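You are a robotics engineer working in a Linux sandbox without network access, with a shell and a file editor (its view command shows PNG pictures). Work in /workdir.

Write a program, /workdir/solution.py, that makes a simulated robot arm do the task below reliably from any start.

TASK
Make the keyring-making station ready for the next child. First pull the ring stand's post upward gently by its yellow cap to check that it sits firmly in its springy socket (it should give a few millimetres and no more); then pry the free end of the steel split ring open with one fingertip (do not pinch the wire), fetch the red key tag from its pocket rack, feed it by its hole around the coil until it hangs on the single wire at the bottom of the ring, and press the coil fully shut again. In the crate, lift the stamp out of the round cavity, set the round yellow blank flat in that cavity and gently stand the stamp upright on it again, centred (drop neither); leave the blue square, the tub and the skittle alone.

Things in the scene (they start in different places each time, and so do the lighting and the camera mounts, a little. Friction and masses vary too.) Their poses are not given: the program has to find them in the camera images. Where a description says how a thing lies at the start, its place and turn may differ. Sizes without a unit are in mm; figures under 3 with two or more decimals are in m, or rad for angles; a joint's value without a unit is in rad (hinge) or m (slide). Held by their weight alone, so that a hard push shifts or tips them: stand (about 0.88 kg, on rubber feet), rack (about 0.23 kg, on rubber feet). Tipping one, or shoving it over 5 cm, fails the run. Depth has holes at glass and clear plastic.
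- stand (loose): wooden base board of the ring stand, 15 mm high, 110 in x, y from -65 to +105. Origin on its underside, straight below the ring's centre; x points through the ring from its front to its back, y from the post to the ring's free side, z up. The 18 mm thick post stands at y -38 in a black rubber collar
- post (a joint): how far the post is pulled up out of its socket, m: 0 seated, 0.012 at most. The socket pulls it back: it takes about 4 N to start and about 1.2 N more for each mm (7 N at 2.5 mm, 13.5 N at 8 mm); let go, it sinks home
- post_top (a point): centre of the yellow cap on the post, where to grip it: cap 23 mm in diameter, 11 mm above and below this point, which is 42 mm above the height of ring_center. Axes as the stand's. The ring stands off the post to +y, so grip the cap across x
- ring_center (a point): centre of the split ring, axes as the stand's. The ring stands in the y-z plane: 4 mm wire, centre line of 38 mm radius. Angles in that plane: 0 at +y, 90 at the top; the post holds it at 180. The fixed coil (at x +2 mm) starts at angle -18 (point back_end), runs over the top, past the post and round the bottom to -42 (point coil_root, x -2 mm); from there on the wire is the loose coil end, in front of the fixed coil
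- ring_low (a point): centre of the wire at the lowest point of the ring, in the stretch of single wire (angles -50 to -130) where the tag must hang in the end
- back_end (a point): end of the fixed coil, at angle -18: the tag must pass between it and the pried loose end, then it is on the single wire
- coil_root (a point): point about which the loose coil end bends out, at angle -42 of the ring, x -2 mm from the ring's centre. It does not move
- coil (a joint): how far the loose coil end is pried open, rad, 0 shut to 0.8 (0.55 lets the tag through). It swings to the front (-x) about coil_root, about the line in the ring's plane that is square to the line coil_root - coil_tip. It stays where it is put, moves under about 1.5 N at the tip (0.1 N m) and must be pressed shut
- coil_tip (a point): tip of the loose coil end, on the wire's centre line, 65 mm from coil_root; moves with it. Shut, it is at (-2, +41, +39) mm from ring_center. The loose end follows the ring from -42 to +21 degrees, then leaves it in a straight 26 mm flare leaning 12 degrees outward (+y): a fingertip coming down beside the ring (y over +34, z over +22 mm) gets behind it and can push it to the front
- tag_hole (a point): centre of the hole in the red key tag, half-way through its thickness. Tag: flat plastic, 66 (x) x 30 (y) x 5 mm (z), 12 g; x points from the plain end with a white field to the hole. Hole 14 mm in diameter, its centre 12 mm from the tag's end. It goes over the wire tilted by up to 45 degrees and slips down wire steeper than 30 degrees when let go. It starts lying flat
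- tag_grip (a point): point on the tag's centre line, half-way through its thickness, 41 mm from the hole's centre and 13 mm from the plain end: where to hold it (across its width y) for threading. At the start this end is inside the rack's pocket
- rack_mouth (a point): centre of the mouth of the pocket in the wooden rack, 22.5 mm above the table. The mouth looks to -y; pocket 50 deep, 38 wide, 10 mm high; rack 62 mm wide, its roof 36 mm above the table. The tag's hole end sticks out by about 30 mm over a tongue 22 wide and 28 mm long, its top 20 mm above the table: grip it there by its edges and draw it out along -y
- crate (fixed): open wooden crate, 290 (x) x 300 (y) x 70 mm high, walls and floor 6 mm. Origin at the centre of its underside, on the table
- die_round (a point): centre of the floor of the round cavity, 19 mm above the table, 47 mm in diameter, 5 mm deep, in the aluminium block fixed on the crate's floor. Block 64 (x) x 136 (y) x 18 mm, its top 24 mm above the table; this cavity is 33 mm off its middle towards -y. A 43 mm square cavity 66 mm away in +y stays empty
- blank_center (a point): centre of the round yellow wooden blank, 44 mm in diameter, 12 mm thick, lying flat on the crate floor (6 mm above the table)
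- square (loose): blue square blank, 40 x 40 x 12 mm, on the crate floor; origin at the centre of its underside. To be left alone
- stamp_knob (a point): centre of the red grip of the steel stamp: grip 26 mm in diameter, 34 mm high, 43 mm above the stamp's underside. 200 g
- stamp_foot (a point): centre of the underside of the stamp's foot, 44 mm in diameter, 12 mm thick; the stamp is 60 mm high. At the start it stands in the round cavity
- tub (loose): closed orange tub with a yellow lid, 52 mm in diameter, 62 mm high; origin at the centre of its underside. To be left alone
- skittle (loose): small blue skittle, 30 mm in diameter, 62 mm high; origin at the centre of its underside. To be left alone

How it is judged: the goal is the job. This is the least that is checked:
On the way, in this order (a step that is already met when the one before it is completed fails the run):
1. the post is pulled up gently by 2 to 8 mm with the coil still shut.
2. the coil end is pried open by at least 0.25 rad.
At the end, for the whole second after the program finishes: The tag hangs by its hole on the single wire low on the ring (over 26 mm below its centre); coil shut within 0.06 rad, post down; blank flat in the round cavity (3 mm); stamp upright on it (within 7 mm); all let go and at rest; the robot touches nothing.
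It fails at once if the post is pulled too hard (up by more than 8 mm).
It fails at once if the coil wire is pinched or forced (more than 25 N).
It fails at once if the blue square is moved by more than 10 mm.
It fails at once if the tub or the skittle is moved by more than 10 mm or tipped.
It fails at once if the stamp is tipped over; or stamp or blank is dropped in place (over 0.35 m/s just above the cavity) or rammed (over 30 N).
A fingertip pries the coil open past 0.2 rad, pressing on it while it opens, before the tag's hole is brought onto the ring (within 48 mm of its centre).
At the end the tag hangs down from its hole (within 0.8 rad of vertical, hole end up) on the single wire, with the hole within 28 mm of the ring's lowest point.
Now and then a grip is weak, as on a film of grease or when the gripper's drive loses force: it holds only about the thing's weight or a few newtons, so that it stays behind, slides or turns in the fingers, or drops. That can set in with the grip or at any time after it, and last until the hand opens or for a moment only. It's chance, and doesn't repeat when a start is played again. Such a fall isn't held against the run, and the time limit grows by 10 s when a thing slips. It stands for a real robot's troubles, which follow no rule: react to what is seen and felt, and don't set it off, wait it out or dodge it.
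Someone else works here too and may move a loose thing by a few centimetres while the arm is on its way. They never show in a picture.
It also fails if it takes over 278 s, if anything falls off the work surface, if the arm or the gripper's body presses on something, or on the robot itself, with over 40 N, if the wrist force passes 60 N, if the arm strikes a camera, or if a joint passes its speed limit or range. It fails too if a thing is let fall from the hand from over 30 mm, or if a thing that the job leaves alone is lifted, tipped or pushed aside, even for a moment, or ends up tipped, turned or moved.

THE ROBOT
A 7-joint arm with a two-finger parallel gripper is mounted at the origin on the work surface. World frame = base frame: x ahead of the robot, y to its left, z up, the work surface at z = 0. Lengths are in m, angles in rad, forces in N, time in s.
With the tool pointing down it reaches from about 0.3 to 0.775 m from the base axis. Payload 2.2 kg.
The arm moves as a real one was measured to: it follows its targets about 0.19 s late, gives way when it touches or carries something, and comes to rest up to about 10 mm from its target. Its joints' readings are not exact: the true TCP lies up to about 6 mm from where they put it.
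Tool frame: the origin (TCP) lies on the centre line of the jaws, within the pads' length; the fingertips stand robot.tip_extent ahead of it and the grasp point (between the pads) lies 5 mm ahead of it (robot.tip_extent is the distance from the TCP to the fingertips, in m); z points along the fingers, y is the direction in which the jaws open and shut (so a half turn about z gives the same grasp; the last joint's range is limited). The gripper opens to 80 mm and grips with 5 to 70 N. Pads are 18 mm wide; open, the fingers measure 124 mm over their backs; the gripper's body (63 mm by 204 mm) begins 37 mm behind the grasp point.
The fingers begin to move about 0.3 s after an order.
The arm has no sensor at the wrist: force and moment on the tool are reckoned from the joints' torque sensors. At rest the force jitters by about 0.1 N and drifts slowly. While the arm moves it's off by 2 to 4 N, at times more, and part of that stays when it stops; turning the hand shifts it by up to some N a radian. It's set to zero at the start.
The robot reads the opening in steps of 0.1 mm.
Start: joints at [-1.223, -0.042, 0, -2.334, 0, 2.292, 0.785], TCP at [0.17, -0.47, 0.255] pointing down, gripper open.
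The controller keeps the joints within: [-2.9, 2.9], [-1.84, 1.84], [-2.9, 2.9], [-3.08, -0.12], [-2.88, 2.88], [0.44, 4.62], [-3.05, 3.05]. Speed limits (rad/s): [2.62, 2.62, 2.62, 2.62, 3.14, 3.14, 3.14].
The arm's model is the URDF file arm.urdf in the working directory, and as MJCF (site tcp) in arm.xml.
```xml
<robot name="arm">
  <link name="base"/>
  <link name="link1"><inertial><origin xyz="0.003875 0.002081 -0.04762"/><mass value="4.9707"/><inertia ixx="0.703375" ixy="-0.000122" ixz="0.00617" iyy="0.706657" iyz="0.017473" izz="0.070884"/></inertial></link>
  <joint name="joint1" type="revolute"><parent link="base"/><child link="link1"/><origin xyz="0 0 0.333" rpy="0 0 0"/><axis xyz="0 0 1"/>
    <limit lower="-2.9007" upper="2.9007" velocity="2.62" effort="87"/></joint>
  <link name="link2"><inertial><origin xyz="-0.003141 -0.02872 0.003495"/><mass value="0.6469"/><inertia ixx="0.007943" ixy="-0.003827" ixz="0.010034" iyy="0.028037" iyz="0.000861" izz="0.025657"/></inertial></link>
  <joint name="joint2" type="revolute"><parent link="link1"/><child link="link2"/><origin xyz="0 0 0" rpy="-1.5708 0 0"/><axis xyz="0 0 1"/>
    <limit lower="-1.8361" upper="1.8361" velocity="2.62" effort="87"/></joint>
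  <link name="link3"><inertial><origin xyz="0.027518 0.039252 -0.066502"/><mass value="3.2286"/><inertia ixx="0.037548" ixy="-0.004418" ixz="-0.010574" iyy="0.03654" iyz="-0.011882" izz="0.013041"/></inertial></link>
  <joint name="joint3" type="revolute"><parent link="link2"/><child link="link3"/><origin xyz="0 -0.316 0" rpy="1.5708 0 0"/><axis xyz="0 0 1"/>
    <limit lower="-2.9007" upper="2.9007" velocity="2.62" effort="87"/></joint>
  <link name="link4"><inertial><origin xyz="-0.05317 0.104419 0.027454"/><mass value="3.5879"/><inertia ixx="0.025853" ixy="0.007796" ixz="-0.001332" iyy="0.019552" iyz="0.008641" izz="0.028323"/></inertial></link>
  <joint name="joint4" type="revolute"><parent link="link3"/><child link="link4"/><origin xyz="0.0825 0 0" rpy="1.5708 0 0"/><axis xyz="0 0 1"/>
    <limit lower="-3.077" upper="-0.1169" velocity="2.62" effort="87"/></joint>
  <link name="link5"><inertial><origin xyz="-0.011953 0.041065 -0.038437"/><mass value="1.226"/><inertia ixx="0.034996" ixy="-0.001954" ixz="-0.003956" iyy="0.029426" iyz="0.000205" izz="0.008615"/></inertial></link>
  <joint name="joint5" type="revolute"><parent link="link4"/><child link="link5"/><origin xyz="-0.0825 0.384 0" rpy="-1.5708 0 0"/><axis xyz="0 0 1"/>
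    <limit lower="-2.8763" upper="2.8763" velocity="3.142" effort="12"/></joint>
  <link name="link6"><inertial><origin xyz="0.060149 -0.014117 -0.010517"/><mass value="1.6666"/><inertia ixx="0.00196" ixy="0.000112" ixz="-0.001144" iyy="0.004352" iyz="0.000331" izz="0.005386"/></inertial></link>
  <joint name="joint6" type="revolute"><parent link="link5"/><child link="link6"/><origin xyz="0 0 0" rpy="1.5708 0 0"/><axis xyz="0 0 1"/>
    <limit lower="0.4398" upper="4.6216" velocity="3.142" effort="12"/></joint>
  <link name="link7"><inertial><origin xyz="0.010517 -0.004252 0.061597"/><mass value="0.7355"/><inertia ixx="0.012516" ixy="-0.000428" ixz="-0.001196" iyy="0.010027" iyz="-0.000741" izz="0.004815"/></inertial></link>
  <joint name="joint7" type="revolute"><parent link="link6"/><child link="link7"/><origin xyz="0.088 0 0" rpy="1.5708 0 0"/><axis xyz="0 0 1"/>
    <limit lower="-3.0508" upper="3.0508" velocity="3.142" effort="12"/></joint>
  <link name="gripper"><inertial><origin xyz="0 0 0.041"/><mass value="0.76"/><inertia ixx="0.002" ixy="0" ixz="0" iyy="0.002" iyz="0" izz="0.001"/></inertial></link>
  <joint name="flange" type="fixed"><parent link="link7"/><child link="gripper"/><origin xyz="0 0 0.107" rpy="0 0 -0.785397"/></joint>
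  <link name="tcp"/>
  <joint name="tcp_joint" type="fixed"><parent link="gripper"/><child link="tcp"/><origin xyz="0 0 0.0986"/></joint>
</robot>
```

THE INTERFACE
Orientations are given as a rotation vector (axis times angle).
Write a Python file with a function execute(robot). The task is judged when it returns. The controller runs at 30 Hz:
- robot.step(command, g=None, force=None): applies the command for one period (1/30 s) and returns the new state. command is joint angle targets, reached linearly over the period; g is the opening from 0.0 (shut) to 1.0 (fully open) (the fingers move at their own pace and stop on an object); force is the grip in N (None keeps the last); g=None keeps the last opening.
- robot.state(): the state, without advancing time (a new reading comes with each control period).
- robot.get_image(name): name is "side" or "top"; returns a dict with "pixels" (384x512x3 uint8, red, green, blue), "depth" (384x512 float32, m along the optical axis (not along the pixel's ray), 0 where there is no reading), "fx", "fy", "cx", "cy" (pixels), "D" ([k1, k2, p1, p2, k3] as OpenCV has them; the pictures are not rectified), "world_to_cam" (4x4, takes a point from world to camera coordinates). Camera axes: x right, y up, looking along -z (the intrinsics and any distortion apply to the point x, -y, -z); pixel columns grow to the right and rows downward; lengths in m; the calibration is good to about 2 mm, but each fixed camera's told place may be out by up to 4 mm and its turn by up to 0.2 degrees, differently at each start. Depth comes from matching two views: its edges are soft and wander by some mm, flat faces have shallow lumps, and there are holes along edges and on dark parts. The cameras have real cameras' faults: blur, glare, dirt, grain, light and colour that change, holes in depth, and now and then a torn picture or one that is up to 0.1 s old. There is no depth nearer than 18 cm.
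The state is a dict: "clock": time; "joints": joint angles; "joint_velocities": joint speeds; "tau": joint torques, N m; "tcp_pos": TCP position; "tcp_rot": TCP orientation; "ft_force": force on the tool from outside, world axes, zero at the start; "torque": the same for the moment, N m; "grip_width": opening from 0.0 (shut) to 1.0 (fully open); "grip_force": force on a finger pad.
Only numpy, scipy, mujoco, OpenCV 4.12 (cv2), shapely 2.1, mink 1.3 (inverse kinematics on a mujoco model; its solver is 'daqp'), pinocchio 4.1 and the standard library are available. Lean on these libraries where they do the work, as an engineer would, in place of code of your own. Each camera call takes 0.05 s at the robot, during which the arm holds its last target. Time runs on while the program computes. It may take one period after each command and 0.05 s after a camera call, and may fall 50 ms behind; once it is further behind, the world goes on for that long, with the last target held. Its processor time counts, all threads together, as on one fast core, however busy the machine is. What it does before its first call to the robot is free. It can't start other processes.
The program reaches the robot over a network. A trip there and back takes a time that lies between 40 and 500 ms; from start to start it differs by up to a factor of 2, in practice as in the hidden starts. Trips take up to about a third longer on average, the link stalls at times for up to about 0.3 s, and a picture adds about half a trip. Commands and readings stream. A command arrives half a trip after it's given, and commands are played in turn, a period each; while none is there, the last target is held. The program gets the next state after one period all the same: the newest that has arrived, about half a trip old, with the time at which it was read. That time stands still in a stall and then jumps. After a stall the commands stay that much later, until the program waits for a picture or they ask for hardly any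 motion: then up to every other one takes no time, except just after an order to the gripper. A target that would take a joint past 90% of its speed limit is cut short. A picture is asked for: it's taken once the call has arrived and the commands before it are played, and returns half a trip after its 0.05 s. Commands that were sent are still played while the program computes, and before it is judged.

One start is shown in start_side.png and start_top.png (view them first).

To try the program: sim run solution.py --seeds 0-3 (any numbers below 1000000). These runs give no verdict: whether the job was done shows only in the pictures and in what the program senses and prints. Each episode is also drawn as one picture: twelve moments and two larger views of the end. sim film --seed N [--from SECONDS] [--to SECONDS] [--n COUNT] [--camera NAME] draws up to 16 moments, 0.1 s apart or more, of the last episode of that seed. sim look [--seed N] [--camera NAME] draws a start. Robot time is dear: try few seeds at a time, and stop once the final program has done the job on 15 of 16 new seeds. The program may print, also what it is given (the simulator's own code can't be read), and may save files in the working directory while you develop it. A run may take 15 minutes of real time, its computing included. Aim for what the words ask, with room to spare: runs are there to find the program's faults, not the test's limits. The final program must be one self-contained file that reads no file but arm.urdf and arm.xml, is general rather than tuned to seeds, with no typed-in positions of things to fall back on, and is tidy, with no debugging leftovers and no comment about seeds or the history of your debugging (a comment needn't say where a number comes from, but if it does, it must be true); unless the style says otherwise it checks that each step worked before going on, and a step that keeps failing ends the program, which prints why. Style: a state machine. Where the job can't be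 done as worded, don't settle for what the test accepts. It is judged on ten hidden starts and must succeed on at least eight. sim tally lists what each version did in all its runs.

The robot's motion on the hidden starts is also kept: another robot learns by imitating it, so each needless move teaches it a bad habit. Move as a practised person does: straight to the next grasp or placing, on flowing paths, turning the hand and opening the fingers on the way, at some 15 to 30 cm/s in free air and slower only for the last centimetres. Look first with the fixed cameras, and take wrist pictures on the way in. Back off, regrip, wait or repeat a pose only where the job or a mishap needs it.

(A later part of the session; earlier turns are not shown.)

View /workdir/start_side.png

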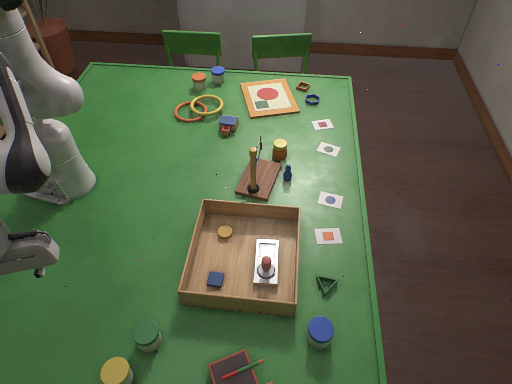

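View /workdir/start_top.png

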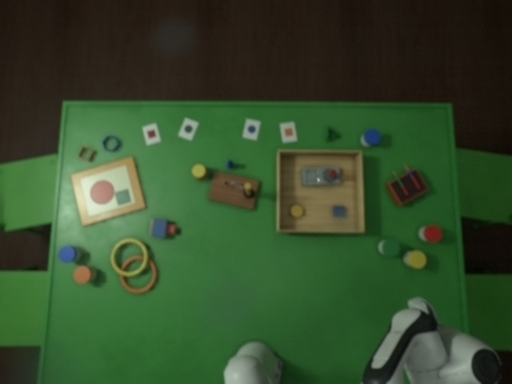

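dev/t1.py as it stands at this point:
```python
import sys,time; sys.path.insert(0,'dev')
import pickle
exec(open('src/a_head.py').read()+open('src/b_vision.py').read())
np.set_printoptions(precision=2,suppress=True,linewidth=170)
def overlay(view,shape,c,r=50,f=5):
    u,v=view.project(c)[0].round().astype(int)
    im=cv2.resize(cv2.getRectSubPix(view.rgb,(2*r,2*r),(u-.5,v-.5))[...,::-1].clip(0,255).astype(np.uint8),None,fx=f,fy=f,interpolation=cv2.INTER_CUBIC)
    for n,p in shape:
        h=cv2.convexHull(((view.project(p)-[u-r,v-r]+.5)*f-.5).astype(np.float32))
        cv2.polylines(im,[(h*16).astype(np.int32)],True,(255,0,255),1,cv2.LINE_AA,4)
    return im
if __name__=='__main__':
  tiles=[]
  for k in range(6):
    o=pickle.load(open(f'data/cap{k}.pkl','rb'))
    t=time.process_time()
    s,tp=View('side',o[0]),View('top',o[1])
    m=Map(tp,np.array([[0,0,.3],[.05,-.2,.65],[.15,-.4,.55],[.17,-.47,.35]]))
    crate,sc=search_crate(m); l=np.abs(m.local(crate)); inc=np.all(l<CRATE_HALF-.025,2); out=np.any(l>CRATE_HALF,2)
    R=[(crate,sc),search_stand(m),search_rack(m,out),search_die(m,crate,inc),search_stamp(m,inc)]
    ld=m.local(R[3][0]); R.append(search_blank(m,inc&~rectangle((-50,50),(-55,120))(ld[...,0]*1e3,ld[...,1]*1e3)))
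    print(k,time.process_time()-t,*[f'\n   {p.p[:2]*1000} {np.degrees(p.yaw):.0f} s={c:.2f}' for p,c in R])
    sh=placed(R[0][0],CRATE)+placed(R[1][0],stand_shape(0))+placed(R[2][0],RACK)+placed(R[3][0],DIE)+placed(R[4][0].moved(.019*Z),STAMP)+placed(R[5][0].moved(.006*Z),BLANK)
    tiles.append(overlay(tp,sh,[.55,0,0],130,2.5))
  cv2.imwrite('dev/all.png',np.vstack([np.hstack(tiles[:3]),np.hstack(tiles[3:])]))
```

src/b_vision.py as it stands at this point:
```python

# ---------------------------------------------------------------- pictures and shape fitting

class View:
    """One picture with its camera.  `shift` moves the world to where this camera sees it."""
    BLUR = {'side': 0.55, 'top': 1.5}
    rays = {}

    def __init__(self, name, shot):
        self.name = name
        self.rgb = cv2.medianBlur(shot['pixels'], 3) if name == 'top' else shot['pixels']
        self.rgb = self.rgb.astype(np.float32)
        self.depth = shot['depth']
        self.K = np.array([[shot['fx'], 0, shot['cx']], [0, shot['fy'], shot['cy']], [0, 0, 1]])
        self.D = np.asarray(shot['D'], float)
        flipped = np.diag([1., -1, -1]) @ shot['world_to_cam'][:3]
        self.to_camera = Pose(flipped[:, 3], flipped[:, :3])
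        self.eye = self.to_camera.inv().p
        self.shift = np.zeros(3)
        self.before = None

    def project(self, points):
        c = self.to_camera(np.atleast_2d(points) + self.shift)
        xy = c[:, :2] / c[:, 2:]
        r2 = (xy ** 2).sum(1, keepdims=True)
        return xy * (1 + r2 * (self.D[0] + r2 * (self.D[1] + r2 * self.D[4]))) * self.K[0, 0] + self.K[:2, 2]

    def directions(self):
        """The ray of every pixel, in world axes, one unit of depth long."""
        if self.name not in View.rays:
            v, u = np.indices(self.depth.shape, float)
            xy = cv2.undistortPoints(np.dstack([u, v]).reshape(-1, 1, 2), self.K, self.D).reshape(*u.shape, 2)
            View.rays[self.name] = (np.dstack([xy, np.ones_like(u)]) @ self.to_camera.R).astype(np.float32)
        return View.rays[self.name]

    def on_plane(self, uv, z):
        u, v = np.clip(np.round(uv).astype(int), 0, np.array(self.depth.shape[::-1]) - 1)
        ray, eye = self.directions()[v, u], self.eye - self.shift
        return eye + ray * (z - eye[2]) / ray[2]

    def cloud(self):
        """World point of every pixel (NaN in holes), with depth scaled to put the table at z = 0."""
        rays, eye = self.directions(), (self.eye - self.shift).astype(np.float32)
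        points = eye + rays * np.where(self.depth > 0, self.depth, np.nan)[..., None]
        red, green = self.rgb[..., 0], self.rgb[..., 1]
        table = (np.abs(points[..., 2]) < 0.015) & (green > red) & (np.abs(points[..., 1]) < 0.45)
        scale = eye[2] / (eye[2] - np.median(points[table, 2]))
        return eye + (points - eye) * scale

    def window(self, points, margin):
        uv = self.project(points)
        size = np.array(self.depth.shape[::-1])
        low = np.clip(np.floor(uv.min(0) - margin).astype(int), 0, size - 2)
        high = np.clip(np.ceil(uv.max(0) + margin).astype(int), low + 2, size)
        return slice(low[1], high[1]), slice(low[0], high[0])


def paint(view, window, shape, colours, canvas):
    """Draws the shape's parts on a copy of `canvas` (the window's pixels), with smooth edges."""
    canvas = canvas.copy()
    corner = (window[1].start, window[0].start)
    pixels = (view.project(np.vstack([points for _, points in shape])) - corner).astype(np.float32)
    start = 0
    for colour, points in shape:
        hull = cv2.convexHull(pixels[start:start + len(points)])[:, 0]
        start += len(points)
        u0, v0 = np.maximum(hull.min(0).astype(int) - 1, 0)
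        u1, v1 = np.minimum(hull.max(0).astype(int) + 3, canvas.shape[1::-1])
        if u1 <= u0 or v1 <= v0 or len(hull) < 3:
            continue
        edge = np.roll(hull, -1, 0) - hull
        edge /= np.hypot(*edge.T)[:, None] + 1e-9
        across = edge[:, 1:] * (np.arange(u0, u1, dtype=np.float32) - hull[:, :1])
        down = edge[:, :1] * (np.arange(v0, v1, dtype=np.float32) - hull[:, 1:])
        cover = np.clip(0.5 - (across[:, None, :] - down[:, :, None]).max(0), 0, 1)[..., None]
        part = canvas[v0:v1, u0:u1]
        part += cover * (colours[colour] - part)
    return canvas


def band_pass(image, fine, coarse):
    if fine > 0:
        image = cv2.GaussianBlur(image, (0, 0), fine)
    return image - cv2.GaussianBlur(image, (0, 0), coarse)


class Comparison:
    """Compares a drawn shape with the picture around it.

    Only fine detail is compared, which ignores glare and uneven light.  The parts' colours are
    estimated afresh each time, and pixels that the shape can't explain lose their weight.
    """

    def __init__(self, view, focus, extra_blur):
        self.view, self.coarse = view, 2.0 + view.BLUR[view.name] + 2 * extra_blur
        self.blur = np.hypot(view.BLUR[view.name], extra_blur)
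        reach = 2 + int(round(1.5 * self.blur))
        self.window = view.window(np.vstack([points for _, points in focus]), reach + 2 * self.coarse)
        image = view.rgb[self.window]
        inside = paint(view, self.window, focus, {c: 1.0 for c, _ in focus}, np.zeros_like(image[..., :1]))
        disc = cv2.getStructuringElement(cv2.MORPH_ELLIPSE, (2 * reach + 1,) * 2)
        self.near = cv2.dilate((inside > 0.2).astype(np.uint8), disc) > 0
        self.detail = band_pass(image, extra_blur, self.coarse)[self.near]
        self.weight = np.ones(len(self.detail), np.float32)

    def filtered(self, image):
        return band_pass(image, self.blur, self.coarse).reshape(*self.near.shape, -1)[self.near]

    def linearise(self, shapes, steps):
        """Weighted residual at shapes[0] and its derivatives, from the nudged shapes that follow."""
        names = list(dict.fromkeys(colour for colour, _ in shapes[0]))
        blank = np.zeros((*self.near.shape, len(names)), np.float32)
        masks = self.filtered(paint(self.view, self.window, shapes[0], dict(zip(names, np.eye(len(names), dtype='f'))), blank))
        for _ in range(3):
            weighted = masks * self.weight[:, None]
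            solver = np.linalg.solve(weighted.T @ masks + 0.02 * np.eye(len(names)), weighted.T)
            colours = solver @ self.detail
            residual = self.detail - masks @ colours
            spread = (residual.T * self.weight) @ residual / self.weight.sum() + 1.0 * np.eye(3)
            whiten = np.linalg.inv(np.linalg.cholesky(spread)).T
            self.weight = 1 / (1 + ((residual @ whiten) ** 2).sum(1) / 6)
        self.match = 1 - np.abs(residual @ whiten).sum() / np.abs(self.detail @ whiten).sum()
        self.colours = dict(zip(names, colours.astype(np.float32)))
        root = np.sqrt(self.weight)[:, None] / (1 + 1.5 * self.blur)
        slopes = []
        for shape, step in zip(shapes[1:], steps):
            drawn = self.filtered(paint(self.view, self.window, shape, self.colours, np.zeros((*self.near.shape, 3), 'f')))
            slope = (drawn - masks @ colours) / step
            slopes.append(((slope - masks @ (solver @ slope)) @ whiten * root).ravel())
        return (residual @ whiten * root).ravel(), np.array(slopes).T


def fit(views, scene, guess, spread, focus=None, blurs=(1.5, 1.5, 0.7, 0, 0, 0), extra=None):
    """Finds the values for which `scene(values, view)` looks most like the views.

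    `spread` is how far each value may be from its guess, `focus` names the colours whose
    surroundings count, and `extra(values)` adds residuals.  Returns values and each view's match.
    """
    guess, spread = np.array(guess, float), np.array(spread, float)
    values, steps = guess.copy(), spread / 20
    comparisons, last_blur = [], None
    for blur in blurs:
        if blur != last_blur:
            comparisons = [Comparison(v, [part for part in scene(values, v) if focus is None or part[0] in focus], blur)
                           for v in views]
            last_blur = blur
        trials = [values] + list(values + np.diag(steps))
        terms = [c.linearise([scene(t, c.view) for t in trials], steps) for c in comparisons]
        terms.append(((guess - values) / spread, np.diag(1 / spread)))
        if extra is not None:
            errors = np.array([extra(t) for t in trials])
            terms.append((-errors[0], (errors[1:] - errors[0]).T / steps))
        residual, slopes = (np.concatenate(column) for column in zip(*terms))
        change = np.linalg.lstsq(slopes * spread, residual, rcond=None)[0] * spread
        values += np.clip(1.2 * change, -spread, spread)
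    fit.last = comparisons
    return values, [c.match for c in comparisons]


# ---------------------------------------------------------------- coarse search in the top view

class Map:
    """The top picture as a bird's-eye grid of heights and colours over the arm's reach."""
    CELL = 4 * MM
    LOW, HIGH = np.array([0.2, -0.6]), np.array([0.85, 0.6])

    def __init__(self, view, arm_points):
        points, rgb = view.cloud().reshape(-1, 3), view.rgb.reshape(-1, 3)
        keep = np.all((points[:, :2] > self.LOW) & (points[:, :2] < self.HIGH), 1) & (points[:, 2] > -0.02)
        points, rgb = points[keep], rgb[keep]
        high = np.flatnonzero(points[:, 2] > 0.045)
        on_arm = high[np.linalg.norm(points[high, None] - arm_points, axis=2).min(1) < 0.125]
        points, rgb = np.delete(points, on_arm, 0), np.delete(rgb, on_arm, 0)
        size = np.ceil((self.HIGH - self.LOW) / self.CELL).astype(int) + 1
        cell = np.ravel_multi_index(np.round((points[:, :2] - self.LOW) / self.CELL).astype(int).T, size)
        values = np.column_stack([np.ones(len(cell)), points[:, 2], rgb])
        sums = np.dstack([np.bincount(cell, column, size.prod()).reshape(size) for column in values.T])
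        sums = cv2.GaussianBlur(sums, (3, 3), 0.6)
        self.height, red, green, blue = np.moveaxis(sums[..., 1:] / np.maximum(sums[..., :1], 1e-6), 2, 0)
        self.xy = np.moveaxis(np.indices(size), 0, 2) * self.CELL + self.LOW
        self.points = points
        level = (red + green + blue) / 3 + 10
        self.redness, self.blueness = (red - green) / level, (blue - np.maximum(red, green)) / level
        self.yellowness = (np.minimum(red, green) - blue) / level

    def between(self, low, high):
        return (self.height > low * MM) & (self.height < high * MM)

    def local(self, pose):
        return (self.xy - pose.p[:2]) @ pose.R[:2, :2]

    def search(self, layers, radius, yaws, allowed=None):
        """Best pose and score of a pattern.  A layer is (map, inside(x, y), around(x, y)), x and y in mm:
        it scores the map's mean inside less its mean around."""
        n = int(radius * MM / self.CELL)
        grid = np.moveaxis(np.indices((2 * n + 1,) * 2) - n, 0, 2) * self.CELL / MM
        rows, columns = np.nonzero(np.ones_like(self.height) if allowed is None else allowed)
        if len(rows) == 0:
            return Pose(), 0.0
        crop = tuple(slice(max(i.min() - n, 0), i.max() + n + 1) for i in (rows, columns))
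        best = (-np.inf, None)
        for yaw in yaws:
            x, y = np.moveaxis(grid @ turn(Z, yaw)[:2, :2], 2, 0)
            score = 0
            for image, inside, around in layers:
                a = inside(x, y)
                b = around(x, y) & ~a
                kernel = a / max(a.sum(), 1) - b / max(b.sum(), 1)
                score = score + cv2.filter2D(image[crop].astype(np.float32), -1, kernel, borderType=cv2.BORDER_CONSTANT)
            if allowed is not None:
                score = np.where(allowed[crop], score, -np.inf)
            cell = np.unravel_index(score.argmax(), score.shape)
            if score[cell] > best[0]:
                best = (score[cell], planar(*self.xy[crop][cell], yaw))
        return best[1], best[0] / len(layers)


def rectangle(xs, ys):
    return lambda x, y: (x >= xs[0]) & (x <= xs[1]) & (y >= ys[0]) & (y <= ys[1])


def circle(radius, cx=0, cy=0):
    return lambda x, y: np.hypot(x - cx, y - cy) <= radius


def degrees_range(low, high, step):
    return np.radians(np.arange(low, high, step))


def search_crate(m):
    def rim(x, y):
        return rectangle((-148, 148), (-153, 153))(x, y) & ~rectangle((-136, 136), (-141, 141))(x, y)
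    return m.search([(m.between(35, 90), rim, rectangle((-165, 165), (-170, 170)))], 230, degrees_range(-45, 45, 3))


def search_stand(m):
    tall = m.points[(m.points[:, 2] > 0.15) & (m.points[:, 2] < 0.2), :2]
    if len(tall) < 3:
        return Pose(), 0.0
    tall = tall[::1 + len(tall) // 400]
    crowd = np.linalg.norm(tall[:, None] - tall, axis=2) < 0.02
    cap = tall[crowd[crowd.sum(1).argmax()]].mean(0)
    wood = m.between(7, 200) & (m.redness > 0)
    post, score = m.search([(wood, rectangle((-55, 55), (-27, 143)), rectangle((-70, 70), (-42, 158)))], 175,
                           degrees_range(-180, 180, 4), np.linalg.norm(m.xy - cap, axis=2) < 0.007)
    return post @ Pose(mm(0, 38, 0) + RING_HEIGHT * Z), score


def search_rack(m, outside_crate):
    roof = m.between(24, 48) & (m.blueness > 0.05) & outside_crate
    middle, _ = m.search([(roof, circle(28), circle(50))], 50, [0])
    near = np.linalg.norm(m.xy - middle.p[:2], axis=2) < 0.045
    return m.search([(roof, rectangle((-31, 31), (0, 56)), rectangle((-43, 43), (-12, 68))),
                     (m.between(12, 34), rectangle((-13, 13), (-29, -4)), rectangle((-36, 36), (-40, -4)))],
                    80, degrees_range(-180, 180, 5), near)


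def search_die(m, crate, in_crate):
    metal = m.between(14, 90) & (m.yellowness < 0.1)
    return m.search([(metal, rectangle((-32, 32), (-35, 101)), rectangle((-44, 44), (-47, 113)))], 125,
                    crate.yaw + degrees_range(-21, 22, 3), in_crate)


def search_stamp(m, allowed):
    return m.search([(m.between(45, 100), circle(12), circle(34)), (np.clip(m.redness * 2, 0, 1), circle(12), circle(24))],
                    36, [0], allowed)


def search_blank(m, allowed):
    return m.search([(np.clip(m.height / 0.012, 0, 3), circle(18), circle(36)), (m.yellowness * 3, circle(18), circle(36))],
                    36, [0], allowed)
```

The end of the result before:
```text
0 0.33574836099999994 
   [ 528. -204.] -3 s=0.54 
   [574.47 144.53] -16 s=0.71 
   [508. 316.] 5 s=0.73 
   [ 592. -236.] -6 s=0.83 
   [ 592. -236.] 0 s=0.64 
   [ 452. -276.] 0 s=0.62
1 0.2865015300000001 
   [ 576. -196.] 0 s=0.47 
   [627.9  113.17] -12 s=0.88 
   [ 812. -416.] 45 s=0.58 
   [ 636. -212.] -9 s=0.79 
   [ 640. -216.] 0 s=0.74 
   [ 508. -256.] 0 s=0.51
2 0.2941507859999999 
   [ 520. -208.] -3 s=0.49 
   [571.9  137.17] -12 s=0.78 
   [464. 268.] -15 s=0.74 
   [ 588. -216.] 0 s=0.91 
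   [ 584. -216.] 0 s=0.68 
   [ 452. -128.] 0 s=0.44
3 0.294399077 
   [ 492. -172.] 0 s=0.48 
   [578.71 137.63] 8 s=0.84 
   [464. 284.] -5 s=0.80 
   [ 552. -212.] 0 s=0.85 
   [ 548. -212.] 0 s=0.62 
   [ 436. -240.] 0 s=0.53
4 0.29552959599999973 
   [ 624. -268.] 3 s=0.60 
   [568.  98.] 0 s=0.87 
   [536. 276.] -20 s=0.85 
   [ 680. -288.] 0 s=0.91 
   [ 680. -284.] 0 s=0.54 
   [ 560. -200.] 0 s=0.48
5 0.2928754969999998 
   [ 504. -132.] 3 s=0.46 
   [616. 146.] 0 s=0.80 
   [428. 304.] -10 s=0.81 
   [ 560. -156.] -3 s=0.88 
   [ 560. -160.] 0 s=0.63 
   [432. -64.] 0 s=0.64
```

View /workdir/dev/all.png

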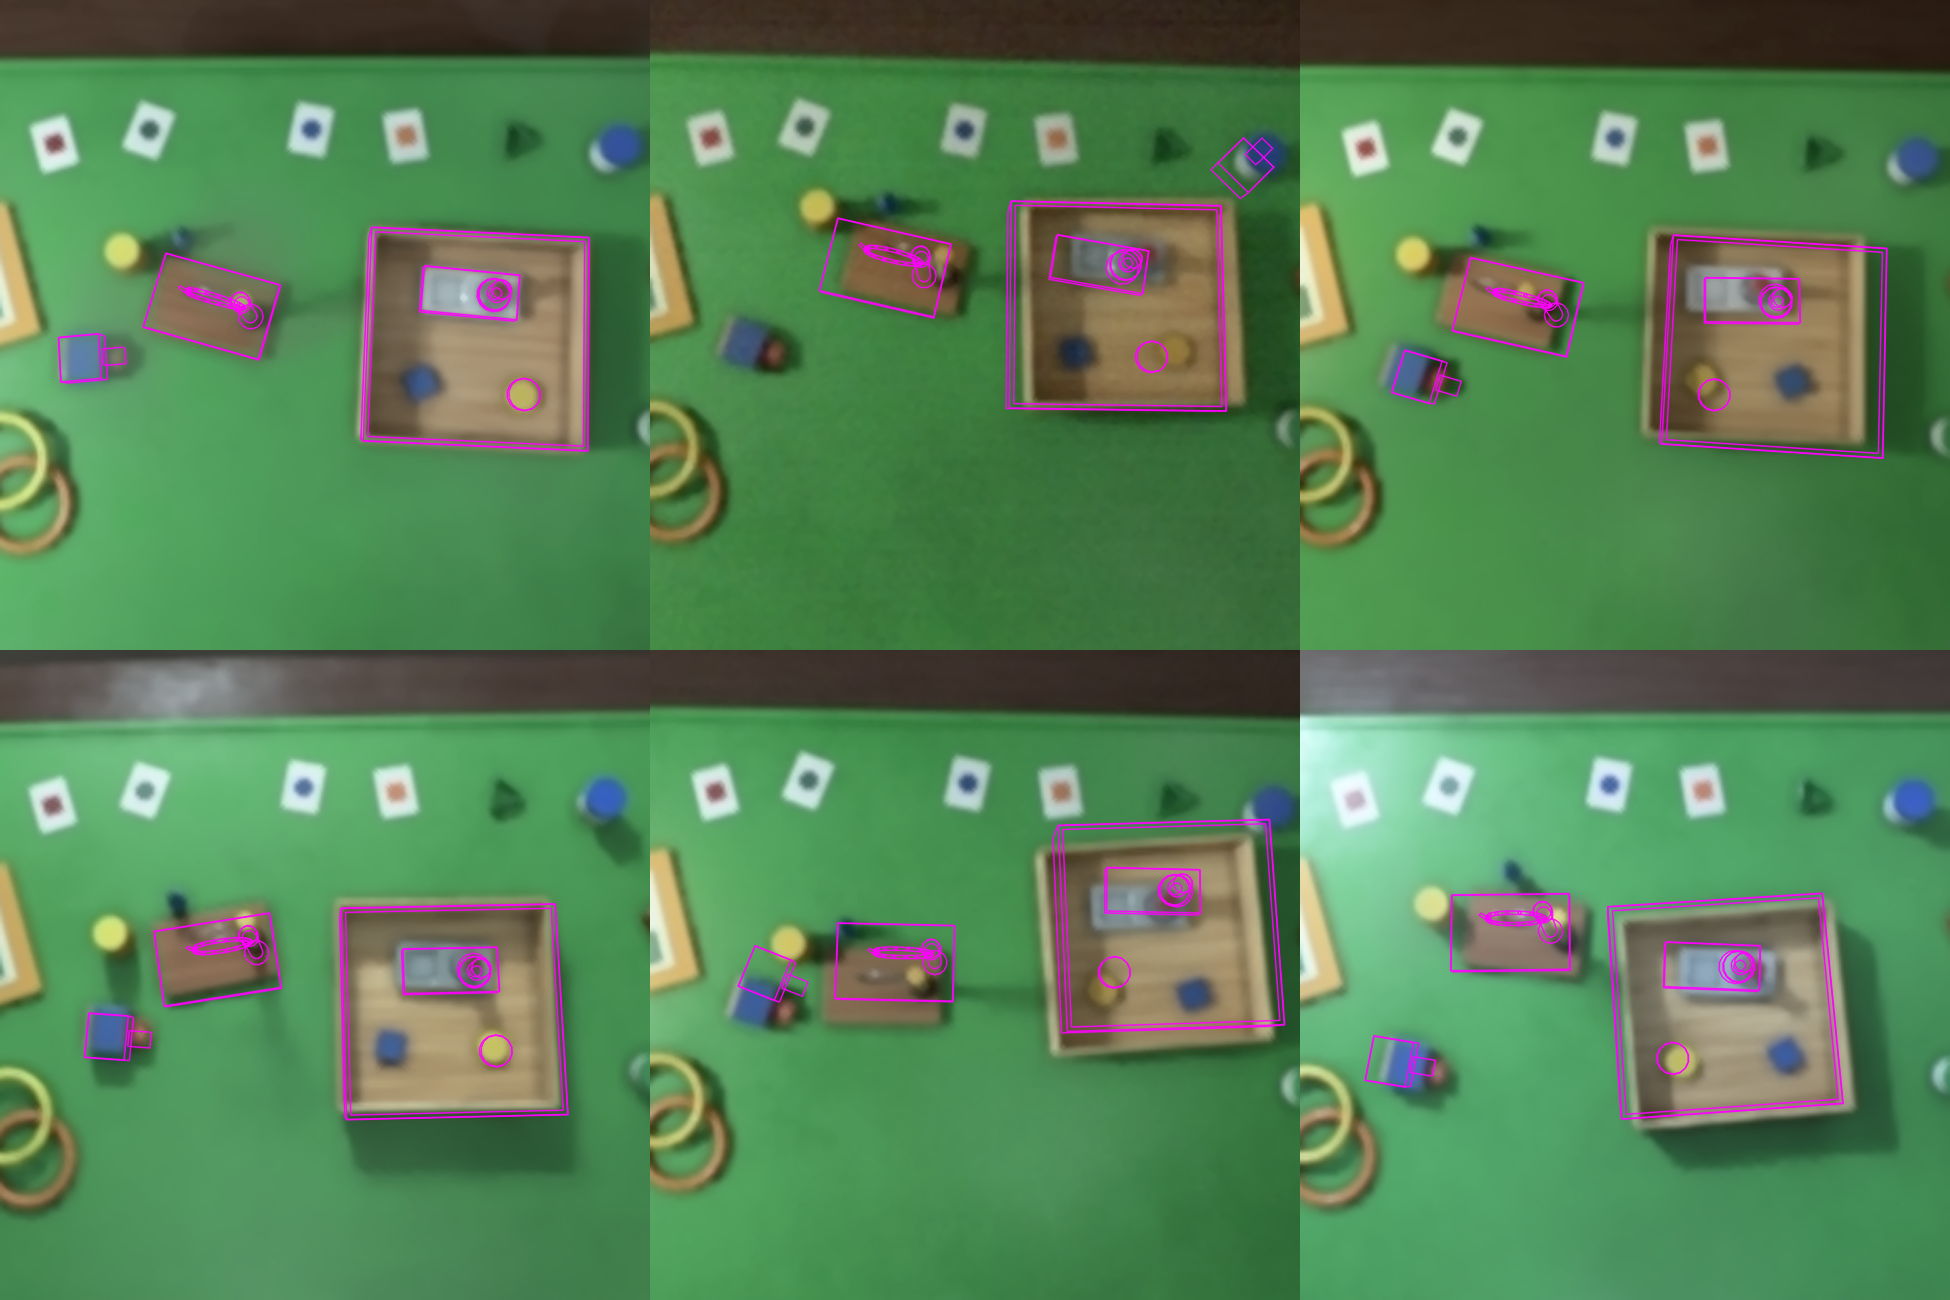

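```bash
cd /workdir; python - <<'E'
s=open('src/b_vision.py').read()
s=s.replace("""        if self.name not in View.rays:
""","""        camera = self.to_camera.R.tobytes()
        if camera not in View.rays:
""").replace("View.rays[self.name]","View.rays[camera]")
s=s.replace("""    middle, _ = m.search([(roof, circle(28), circle(50))], 50, [0])
""","""    middle, _ = m.search([(roof, circle(28), circle(50)), (m.height < 0.048, circle(28), circle(0))], 50, [0])
""")
open('src/b_vision.py','w').write(s)
E
cat > dev/t2.py <<'E'
exec(open('dev/t1.py').read().split("if __name__")[0])
def coarse(tp):
    m=Map(tp,np.array([[0,0,.3],[.05,-.2,.65],[.15,-.4,.55],[.17,-.47,.35]]))
    crate,sc=search_crate(m); l=np.abs(m.local(crate)); inc=np.all(l<CRATE_HALF-.025,2); out=np.any(l>CRATE_HALF,2)
    R=[(crate,sc),search_stand(m),search_rack(m,out),search_die(m,crate,inc),search_stamp(m,inc)]
    ld=m.local(R[3][0]); R.append(search_blank(m,inc&~rectangle((-50,50),(-55,120))(ld[...,0]*1e3,ld[...,1]*1e3)))
    return [r[0] for r in R]
def show(view,c,shape):
    cm=[x for x in fit.last if x.view is view][0]
    im=view.rgb[cm.window]; d=band_pass(im,0,cm.coarse); r=np.zeros_like(d); mod=cm.filtered(paint(view,cm.window,shape,cm.colours,r)); r[cm.near]=cm.detail-mod; d[~cm.near]=0
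    a=np.full((100,100,3),128,np.uint8); h,w=min(100,d.shape[0]),min(100,d.shape[1]); a[:h,:w]=np.clip(128+r*3,0,255)[:h,:w,::-1]
    return cv2.resize(a,None,fx=5,fy=5,interpolation=cv2.INTER_NEAREST)
if __name__=='__main__':
  tiles=[]
  for k in range(6):
    o=pickle.load(open(f'data/cap{k}.pkl','rb'))
    C=coarse(View('top',o[1]))
    for i in (0,1):
      s,tp=View('side',o[2*i]),View('top',o[2*i+1]); t=time.process_time()
      def scene(v,view):
        H=v[5]/MM
        sh=block_shape('board', (-55, 55), (-65, 105), (0, 15)) + [('collar', cylinder(v[6]/MM, (15, 15+v[7]/MM), (0, -38)))]+placed(Pose(v[5]*Z),wire_shape('wire', FIXED_COIL) + wire_shape('wire', LOOSE_END))+[('post', cylinder(18, (15+v[7]/MM, H+31), (0, -38)))] + disc_shape('cap', 23, (H+31, H+53), (0, -38))
        return placed(planar(*v[:3]).moved((view is s)*(v[3:5]@s.to_camera.R[:2])),sh)
      v,q=fit([s,tp],scene,[*C[1].p[:2],C[1].yaw,0,0,.13,.034,.006],[.01,.01,.1,.01,.01,.005,.005,.005],blurs=(1.5,1.5,1.5,.7,.7,0,0,0,0))
      print(k,i,v*[1e3,1e3,57.3,1e3,1e3,1e3,1e3,1e3],np.array(q),round(time.process_time()-t,2))
    if k in(0,2,3): tiles.append(np.hstack([overlay(w,scene(v,w),[*v[:2],.07]) for w in (s,tp)]+[show(w,0,scene(v,w)) for w in (s,tp)]))
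  cv2.imwrite('dev/all.png',np.vstack(tiles))
E
export OMP_NUM_THREADS=1 OPENBLAS_NUM_THREADS=1;  python dev/t2.py
```

View /workdir/dev/all.png

```text
0 0 [573.6  143.07 -14.03  -4.3    3.2  138.37  36.46  10.56] [0.37 0.46] 0.34
0 1 [573.61 143.08 -14.04  -4.31   3.2  138.33  36.46  10.43] [0.37 0.46] 0.34
1 0 [628.69  85.91 -11.97  -1.83   2.69 137.94  36.68  10.9 ] [0.45 0.5 ] 0.33
1 1 [628.65  86.12 -11.97  -1.8    2.87 138.13  36.76  10.82] [0.45 0.5 ] 0.33
2 0 [580.99 163.08 -12.17  -0.17   0.12 134.78  37.31   7.25] [0.28 0.58] 0.33
2 1 [580.94 163.09 -12.18  -0.13   0.25 135.07  37.58   8.24] [0.27 0.57] 0.33
3 0 [594.18 140.28   9.99   3.46   7.79 135.58  36.49   8.7 ] [0.47 0.55] 0.32
3 1 [594.17 140.26   9.99   3.47   7.76 135.41  36.51   8.67] [0.47 0.54] 0.32
4 0 [532.82 116.01   0.68   0.9    3.12 136.47  36.9    9.16] [0.33 0.55] 0.33
4 1 [532.75 115.99   0.69   0.95   3.12 136.63  37.14   9.  ] [0.33 0.55] 0.32
5 0 [610.5  125.58  -7.06   0.24  -0.52 136.1   36.41   8.43] [0.39 0.54] 0.32
5 1 [610.45 125.7   -7.08   0.29  -0.38 136.16  36.28   8.79] [0.4  0.54] 0.33
```

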